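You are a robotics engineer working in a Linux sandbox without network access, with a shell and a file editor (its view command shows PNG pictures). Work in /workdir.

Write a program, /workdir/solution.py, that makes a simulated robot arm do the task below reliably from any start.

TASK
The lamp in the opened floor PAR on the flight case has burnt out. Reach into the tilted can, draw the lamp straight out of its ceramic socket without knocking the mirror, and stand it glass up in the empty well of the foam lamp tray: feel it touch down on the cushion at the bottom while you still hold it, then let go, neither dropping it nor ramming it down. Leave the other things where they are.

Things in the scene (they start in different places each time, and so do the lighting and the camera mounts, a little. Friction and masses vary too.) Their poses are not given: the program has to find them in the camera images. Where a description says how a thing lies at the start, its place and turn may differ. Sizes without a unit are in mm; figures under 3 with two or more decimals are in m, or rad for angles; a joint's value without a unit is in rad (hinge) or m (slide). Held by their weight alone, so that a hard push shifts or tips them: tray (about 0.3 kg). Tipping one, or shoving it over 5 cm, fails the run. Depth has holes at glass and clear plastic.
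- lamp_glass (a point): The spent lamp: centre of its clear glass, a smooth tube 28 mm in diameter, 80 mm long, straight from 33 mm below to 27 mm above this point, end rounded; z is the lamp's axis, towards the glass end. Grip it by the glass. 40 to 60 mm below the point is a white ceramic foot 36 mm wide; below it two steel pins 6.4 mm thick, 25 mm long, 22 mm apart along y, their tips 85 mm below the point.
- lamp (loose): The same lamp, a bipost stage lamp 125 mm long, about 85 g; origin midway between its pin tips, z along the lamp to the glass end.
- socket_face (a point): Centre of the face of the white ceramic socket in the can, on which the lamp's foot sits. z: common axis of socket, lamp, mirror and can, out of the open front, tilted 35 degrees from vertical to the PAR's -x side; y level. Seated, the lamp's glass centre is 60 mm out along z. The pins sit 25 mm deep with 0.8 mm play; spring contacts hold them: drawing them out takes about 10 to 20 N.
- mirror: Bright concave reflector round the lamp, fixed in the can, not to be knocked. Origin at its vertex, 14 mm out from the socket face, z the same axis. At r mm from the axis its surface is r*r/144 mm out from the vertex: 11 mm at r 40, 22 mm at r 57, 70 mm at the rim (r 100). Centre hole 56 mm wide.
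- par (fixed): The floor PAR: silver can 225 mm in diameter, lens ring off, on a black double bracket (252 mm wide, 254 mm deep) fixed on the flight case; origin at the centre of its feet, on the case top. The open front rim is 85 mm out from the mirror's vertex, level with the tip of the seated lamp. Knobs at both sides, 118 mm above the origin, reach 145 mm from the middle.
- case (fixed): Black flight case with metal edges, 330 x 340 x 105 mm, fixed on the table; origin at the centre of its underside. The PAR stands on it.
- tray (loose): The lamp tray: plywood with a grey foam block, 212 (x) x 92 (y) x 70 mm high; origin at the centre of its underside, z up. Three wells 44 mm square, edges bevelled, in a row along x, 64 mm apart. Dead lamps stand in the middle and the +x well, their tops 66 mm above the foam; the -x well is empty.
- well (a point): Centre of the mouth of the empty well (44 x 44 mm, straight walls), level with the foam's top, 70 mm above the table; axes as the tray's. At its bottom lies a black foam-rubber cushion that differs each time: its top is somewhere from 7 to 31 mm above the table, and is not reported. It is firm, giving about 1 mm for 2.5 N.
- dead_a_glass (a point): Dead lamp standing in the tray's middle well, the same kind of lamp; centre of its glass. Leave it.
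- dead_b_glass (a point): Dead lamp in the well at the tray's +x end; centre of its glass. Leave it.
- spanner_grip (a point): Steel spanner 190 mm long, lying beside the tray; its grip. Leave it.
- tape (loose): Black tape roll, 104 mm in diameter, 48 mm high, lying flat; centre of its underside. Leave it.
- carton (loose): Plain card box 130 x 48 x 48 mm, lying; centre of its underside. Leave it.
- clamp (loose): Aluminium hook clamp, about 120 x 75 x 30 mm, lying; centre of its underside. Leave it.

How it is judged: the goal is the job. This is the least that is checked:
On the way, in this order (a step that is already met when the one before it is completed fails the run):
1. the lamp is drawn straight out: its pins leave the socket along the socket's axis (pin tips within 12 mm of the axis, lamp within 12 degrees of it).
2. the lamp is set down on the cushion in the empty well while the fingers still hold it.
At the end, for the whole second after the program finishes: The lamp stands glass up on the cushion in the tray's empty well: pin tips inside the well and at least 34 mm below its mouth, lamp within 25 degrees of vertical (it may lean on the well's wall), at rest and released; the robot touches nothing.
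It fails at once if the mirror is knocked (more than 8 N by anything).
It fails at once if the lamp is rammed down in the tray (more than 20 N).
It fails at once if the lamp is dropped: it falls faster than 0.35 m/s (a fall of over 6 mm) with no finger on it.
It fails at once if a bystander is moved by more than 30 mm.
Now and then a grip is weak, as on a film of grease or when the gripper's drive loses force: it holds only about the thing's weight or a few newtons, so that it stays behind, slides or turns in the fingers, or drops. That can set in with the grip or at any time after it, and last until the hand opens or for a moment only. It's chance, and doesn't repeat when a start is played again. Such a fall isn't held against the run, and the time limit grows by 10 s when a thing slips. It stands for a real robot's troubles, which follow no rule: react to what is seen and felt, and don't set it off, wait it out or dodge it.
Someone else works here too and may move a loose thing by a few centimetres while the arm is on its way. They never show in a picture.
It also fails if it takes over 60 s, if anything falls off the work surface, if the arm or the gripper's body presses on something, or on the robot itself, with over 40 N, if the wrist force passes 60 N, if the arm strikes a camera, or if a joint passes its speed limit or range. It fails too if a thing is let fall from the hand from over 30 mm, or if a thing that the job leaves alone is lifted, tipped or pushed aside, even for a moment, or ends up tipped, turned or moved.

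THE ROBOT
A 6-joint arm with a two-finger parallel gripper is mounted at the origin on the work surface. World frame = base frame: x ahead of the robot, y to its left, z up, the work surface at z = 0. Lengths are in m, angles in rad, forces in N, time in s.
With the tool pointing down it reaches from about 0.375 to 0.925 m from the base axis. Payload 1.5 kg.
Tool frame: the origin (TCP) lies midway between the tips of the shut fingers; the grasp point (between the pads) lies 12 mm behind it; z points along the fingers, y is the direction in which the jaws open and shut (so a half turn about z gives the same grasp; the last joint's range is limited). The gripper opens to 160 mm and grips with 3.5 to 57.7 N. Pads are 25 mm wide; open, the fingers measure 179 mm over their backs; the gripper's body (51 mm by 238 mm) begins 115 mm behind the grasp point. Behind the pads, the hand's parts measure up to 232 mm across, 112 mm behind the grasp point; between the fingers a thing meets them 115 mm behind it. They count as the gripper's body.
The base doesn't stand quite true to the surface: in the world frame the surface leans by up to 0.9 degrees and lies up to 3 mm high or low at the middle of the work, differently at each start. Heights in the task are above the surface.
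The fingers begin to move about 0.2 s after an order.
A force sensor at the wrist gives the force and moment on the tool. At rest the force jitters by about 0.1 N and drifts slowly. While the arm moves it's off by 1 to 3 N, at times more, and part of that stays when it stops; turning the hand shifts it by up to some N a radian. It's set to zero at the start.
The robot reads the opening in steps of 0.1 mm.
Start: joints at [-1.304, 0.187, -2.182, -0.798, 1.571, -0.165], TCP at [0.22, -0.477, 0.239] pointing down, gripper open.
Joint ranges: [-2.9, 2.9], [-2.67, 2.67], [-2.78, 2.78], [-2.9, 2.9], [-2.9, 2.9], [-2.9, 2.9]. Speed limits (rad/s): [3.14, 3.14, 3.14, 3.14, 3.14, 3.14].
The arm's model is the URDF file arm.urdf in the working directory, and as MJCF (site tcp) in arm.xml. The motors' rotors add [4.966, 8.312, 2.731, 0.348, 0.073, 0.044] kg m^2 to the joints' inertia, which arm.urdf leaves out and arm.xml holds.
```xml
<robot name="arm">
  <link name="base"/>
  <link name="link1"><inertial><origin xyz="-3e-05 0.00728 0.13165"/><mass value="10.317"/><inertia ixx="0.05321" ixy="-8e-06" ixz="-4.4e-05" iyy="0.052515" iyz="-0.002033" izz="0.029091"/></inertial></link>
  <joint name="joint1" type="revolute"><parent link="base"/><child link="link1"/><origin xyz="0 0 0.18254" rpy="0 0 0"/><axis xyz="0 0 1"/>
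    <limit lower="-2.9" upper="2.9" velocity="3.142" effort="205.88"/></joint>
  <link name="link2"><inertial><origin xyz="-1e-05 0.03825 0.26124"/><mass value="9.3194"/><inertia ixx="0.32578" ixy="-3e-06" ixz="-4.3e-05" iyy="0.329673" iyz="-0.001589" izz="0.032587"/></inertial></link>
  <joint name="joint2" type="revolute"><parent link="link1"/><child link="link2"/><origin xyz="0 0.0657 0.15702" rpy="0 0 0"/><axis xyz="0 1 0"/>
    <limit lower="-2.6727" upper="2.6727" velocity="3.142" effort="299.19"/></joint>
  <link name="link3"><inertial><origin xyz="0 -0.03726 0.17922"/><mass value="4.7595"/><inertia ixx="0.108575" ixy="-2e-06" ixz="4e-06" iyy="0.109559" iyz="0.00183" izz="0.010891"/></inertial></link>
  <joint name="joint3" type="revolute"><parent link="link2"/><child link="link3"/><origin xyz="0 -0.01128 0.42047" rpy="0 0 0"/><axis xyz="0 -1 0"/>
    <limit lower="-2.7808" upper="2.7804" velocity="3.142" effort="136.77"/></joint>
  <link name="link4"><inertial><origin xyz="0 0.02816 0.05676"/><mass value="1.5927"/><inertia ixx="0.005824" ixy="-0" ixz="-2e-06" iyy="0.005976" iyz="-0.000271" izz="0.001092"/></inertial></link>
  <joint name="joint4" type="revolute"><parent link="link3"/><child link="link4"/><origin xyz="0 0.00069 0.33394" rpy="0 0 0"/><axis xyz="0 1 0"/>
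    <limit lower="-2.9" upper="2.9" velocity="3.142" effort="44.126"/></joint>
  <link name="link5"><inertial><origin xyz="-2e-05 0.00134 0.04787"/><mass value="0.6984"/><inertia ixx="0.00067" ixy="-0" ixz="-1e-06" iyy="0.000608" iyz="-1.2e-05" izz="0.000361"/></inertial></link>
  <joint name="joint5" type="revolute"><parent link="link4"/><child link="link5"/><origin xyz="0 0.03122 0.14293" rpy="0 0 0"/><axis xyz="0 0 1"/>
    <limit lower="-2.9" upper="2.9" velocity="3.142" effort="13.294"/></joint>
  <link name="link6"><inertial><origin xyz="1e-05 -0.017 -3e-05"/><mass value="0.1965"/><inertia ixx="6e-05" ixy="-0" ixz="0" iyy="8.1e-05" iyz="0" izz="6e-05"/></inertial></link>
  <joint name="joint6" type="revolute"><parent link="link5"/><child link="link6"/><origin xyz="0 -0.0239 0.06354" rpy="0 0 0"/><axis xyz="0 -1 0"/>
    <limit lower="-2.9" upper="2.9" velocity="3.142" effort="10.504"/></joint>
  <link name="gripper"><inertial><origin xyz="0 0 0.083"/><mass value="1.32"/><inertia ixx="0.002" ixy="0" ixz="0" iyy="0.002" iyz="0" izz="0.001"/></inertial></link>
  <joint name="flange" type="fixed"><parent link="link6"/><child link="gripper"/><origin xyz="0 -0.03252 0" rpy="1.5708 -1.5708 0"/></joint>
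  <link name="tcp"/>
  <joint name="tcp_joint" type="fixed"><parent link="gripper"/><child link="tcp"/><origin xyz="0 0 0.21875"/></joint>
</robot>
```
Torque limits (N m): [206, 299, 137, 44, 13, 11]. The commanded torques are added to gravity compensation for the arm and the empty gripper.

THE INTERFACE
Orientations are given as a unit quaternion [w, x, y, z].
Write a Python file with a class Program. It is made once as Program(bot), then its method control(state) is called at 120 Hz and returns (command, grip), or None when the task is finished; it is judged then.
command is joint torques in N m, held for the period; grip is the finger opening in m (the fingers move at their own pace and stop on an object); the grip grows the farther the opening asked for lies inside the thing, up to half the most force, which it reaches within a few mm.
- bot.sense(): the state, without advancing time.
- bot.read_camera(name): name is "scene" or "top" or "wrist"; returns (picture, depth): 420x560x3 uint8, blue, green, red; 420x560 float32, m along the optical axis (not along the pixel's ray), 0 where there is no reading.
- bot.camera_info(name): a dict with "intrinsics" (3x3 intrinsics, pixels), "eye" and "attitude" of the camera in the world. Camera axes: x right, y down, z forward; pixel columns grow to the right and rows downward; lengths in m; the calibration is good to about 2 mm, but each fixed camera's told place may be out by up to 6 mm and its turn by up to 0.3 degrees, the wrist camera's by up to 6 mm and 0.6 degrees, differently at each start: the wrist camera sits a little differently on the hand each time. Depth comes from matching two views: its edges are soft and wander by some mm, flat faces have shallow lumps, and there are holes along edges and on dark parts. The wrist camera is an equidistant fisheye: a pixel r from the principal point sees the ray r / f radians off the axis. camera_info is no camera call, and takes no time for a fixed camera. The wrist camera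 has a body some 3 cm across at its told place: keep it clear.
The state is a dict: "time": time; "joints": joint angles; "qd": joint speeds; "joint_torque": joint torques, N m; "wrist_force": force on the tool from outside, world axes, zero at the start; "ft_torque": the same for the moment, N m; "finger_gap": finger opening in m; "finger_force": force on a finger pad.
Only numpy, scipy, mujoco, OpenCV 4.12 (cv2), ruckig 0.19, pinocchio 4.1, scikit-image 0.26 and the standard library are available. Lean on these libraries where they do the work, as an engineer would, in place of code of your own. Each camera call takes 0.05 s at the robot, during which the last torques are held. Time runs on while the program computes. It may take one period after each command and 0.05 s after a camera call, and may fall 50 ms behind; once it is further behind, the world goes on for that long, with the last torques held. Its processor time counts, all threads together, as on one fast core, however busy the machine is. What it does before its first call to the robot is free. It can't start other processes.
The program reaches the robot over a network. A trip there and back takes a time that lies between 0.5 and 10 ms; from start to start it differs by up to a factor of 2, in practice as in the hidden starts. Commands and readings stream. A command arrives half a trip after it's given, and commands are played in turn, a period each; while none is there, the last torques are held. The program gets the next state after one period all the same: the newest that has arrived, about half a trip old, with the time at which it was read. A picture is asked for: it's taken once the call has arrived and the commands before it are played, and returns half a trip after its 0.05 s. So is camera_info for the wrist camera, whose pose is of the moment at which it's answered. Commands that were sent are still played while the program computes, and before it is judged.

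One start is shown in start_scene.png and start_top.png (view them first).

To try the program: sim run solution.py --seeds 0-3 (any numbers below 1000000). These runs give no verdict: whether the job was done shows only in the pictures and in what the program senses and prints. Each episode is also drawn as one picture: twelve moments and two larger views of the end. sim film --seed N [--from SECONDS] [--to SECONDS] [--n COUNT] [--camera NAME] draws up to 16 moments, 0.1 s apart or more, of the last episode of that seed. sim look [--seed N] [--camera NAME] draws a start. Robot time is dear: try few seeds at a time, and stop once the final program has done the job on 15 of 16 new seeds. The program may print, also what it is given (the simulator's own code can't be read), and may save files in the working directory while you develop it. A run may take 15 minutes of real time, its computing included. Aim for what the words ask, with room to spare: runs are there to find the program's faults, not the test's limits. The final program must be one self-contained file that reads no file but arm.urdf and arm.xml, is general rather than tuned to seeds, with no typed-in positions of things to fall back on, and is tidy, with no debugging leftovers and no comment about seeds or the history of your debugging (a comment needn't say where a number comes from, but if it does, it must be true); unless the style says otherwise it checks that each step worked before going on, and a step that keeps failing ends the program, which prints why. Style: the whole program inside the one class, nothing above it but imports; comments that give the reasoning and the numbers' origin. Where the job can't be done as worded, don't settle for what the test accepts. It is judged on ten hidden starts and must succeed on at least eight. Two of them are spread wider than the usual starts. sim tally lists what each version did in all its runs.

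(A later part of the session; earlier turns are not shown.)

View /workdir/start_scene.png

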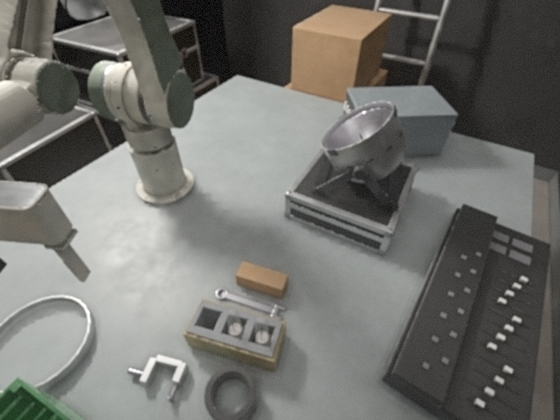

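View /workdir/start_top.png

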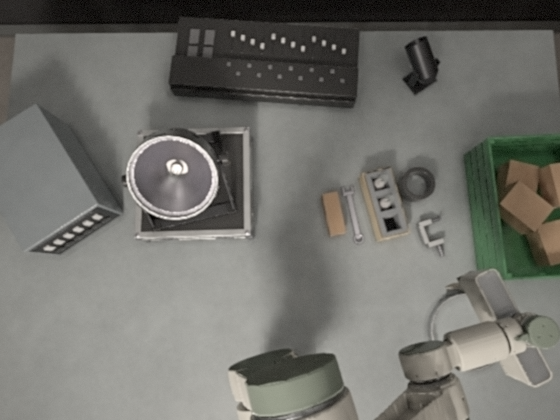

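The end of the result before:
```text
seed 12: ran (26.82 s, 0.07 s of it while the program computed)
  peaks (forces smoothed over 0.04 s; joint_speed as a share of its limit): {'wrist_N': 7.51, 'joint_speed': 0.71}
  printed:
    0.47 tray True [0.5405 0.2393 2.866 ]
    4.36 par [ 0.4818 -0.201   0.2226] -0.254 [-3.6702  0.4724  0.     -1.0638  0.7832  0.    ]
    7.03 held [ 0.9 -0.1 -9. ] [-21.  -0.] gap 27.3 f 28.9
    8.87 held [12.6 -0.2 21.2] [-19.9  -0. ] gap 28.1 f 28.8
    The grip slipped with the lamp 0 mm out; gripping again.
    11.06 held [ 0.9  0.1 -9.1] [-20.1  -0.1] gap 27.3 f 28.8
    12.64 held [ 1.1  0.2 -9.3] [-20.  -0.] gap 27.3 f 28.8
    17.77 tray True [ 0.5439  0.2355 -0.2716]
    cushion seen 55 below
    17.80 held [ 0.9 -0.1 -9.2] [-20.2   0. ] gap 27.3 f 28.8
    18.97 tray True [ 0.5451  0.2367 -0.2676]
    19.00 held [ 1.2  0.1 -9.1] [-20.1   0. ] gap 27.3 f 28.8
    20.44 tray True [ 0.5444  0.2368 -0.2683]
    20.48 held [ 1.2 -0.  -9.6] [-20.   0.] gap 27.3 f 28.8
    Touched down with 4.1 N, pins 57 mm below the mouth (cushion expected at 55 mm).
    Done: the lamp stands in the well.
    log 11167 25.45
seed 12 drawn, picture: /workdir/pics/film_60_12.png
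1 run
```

```bash
cd /workdir; md5sum solution.py; sim run solution.py --seeds 101-108
```

```text
025e4418d5e025544d6ccf6edc70e17a  solution.py
seed 101: ran (20.6 s, 0.05 s of it while the program computed)
  peaks (forces smoothed over 0.04 s; joint_speed as a share of its limit): {'wrist_N': 6.58, 'joint_speed': 0.71}
  printed:
    Touched down with 3.8 N, pins 62 mm below the mouth (cushion expected at 61 mm).
    Done: the lamp stands in the well.
seed 102: ran (22.67 s, 0.05 s of it while the program computed)
  peaks (forces smoothed over 0.04 s; joint_speed as a share of its limit): {'wrist_N': 6.39, 'joint_speed': 0.71}
  printed:
    Touched down with 4.0 N, pins 60 mm below the mouth (cushion expected at 59 mm).
    Done: the lamp stands in the well.
seed 103: ran (20.67 s)
  peaks (forces smoothed over 0.04 s; joint_speed as a share of its limit): {'wrist_N': 6.41, 'joint_speed': 0.71}
  printed:
    Touched down with 3.9 N, pins 41 mm below the mouth (cushion expected at 40 mm).
    Done: the lamp stands in the well.
seed 104: ran (21.72 s)
  peaks (forces smoothed over 0.04 s; joint_speed as a share of its limit): {'wrist_N': 7.86, 'joint_speed': 0.71}
  printed:
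    Touched down with 4.0 N, pins 55 mm below the mouth (cushion expected at 54 mm).
    Done: the lamp stands in the well.
seed 105: ran (21.78 s)
  peaks (forces smoothed over 0.04 s; joint_speed as a share of its limit): {'wrist_N': 7.96, 'joint_speed': 0.71}
  printed:
    Touched down with 4.0 N, pins 61 mm below the mouth (cushion expected at 59 mm).
    Done: the lamp stands in the well.
seed 106: ran (20.35 s)
  peaks (forces smoothed over 0.04 s; joint_speed as a share of its limit): {'wrist_N': 6.69, 'joint_speed': 0.71}
  printed:
    Touched down with 4.6 N, pins 49 mm below the mouth (cushion expected at 47 mm).
    Done: the lamp stands in the well.
seed 107: ran (22.18 s)
  peaks (forces smoothed over 0.04 s; joint_speed as a share of its limit): {'wrist_N': 6.93, 'joint_speed': 0.71}
  printed:
    Touched down with 4.6 N, pins 60 mm below the mouth (cushion expected at 59 mm).
    Done: the lamp stands in the well.
seed 108: ran (21.3 s)
  peaks (forces smoothed over 0.04 s; joint_speed as a share of its limit): {'wrist_N': 7.15, 'joint_speed': 0.71}
  printed:
    Touched down with 3.7 N, pins 48 mm below the mouth (cushion expected at 48 mm).
    Done: the lamp stands in the well.
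seed 101 drawn, picture: /workdir/pics/film_68_101.png
seed 102 drawn, picture: /workdir/pics/film_68_102.png
seed 103 drawn, picture: /workdir/pics/film_68_103.png
seed 104 drawn, picture: /workdir/pics/film_68_104.png
seed 105 drawn, picture: /workdir/pics/film_68_105.png
seed 106 drawn, picture: /workdir/pics/film_68_106.png
seed 107 drawn, picture: /workdir/pics/film_68_107.png
seed 108 drawn, picture: /workdir/pics/film_68_108.png
8 run
```

```bash
cd /workdir; sim run solution.py --seeds 109-116; python3 - <<'E'
import cv2,glob,numpy as np
for n,rng in enumerate((range(101,109),range(109,117))):
    T=[]
    for s in rng:
        im=cv2.imread(glob.glob(f'pics/film_*_{s}.png')[0])
        t=np.hstack([np.vstack([im[:225,:300],im[450:675,900:]]),im[675:,:600]]); cv2.putText(t,str(s),(320,430),0,1,(0,255,255),2); T.append(t)
    cv2.imwrite(f'dev/end{n}.png',np.vstack([np.hstack(T[i:i+2]) for i in range(0,8,2)]))
E
```

View /workdir/dev/end0.png

View /workdir/dev/end1.png

```text
seed 109: ran (21.02 s, 0.05 s of it while the program computed)
  peaks (forces smoothed over 0.04 s; joint_speed as a share of its limit): {'wrist_N': 7.18, 'joint_speed': 0.71}
  printed:
    Touched down with 4.0 N, pins 59 mm below the mouth (cushion expected at 58 mm).
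    Done: the lamp stands in the well.
seed 110: ran (20.72 s, 0.05 s of it while the program computed)
  peaks (forces smoothed over 0.04 s; joint_speed as a share of its limit): {'wrist_N': 6.73, 'joint_speed': 0.71}
  printed:
    Touched down with 4.2 N, pins 41 mm below the mouth (cushion expected at 40 mm).
    Done: the lamp stands in the well.
seed 111: ran (21.75 s)
  peaks (forces smoothed over 0.04 s; joint_speed as a share of its limit): {'wrist_N': 7.63, 'joint_speed': 0.71}
  printed:
    Touched down with 4.2 N, pins 46 mm below the mouth (cushion expected at 45 mm).
    Done: the lamp stands in the well.
seed 112: ran (21.1 s)
  peaks (forces smoothed over 0.04 s; joint_speed as a share of its limit): {'wrist_N': 8.25, 'joint_speed': 0.71}
  printed:
    Touched down with 4.2 N, pins 42 mm below the mouth (cushion expected at 41 mm).
    Done: the lamp stands in the well.
seed 113: ran (23.6 s)
  peaks (forces smoothed over 0.04 s; joint_speed as a share of its limit): {'wrist_N': 6.84, 'joint_speed': 0.71}
  printed:
    The grip slipped with the lamp 2 mm out; gripping again.
    Touched down with 3.5 N, pins 56 mm below the mouth (cushion expected at 56 mm).
    Done: the lamp stands in the well.
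seed 114: ran (20.37 s)
  peaks (forces smoothed over 0.04 s; joint_speed as a share of its limit): {'wrist_N': 7.29, 'joint_speed': 0.71}
  printed:
    Touched down with 3.9 N, pins 45 mm below the mouth (cushion expected at 44 mm).
    Done: the lamp stands in the well.
seed 115: ran (20.38 s)
  peaks (forces smoothed over 0.04 s; joint_speed as a share of its limit): {'wrist_N': 6.71, 'joint_speed': 0.71}
  printed:
    Touched down with 3.6 N, pins 51 mm below the mouth (cushion expected at 50 mm).
    Done: the lamp stands in the well.
seed 116: ran (21.69 s)
  peaks (forces smoothed over 0.04 s; joint_speed as a share of its limit): {'wrist_N': 6.89, 'joint_speed': 0.71}
  printed:
    Touched down with 4.3 N, pins 51 mm below the mouth (cushion expected at 51 mm).
    Done: the lamp stands in the well.
seed 109 drawn, picture: /workdir/pics/film_76_109.png
seed 110 drawn, picture: /workdir/pics/film_76_110.png
seed 111 drawn, picture: /workdir/pics/film_76_111.png
seed 112 drawn, picture: /workdir/pics/film_76_112.png
seed 113 drawn, picture: /workdir/pics/film_76_113.png
seed 114 drawn, picture: /workdir/pics/film_76_114.png
seed 115 drawn, picture: /workdir/pics/film_76_115.png
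seed 116 drawn, picture: /workdir/pics/film_76_116.png
8 run
```

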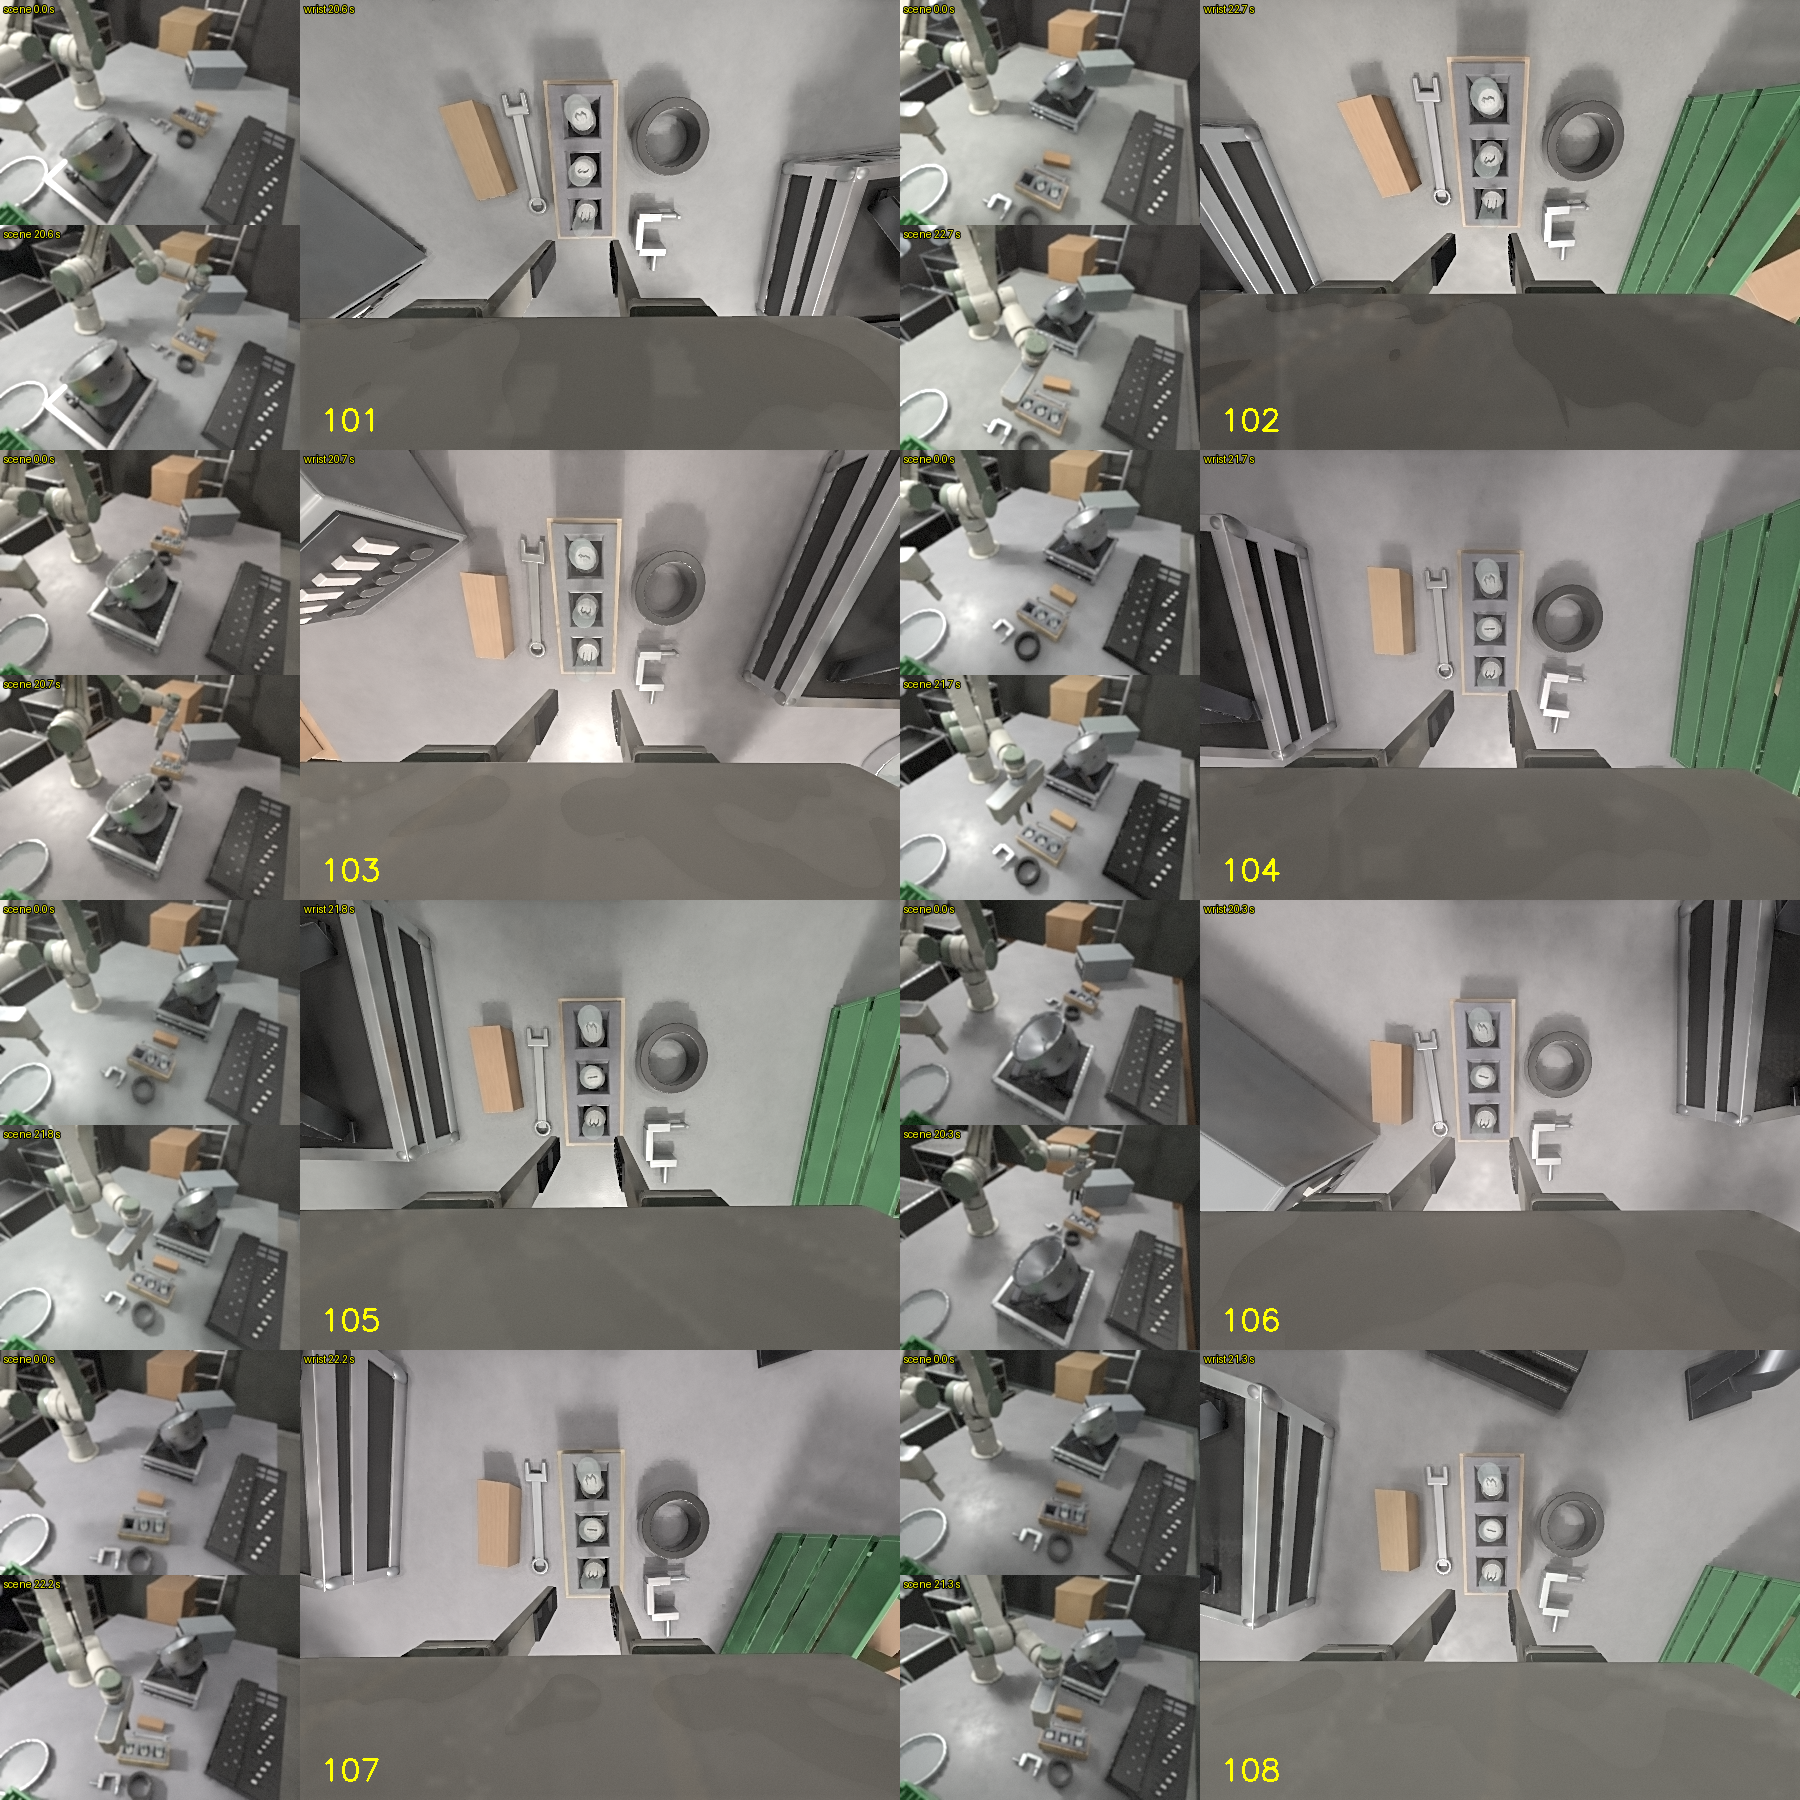

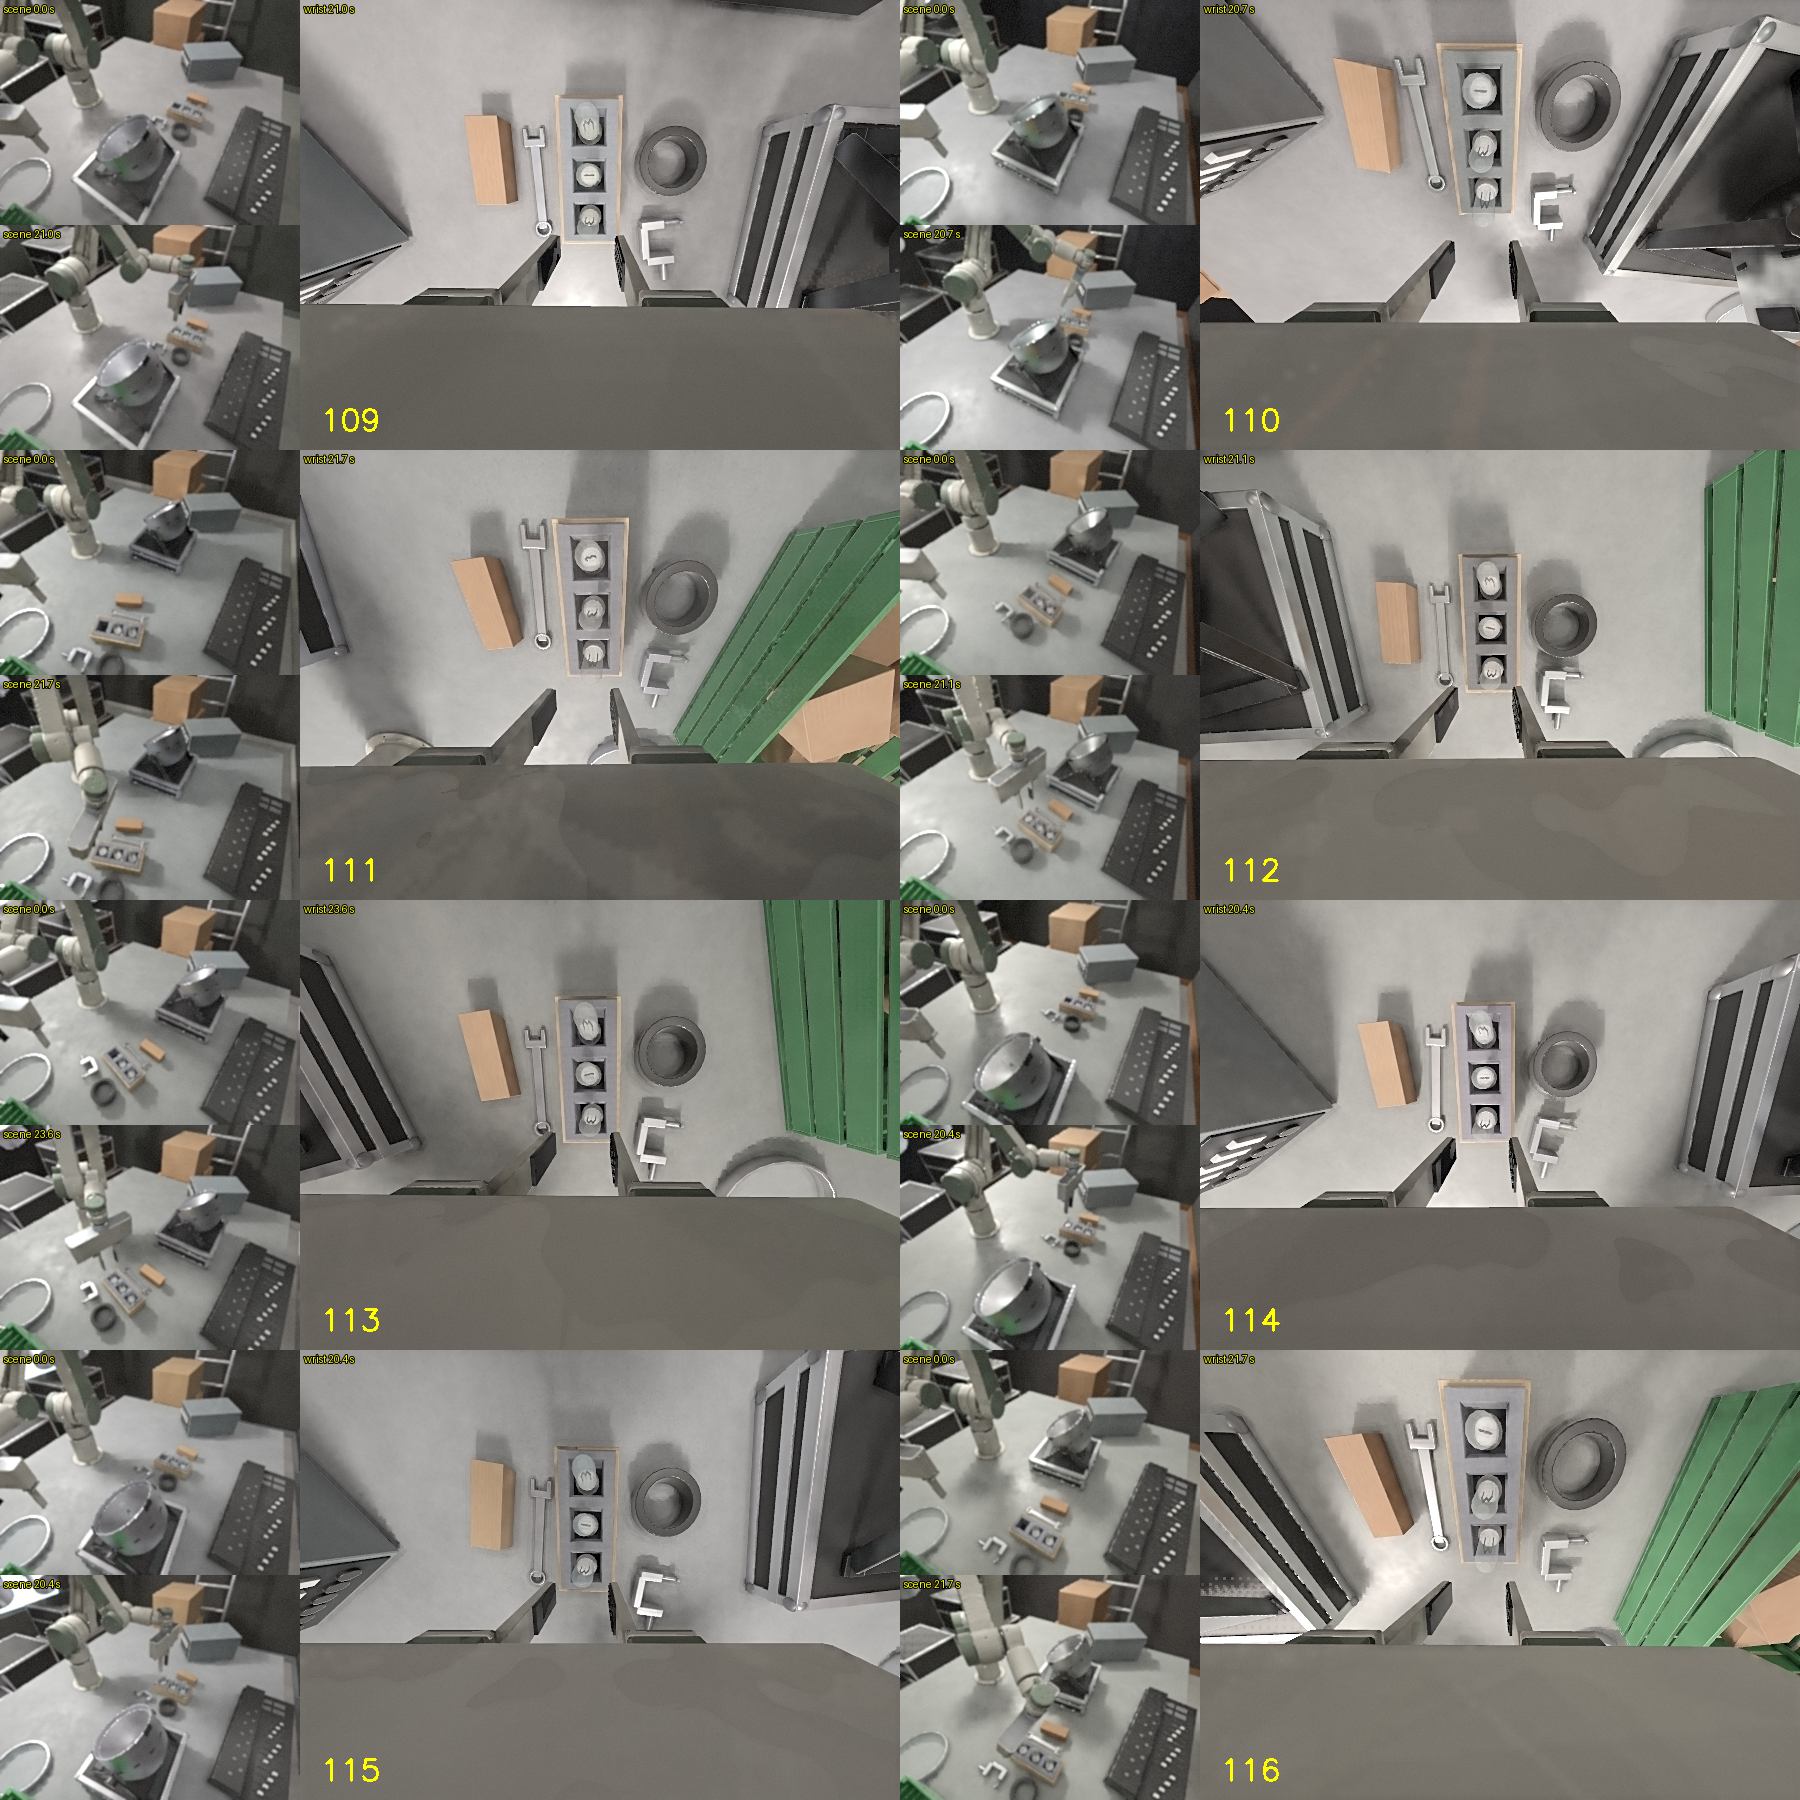

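```bash
cd /workdir; md5sum solution.py; sim tally | tail -40; grep -n -i -E "seed|debug|pickle|open\(" solution.py; rm -rf __pycache__; ls
```

```text
025e4418d5e025544d6ccf6edc70e17a  solution.py
versions 1-30: 49 runs
version 31, dev/dbg.py: 1 runs, on seeds 19; peak wrist force 7 N, highest fall 0 mm, largest shift of a thing to be left alone 0 mm
version 32, dev/dbg.py: 1 runs, on seeds 19; peak wrist force 0 N, highest fall 0 mm, largest shift of a thing to be left alone 0 mm
version 33, dev/dbg.py: 1 runs, on seeds 19; peak wrist force 0 N, highest fall 0 mm, largest shift of a thing to be left alone 0 mm
version 34, dev/dbg.py: 1 runs, on seeds 15; peak wrist force 0 N, highest fall 0 mm, largest shift of a thing to be left alone 0 mm
version 35, dev/dbg.py: 1 runs, on seeds 19; peak wrist force 0 N, highest fall 0 mm, largest shift of a thing to be left alone 0 mm
version 36, dev/dbg.py: 1 runs, on seeds 19; peak wrist force 7 N, highest fall 0 mm, largest shift of a thing to be left alone 0 mm
version 37, dev/dbg.py: 1 runs, on seeds 19; peak wrist force 7 N, highest fall 0 mm, largest shift of a thing to be left alone 0 mm
version 38, dev/dbg.py: 1 runs, on seeds 15; peak wrist force 7 N, highest fall 0 mm, largest shift of a thing to be left alone 0 mm
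version 39, dev/dbg.py: 1 runs, on seeds 19; peak wrist force 7 N, highest fall 0 mm, largest shift of a thing to be left alone 0 mm
version 40, dev/dbg.py: 1 runs, on seeds 15; peak wrist force 6 N, highest fall 0 mm, largest shift of a thing to be left alone 0 mm
version 41, dev/dbg.py: 1 runs, on seeds 12; peak wrist force 8 N, highest fall 0 mm, largest shift of a thing to be left alone 0 mm
version 42, solution.py as it stands: 16 runs, on seeds 101-116; peak wrist force 8 N, highest fall 0 mm, largest shift of a thing to be left alone 0 mm
arm.urdf
arm.xml
dev
pics
solution.py
start_scene.png
start_top.png
```

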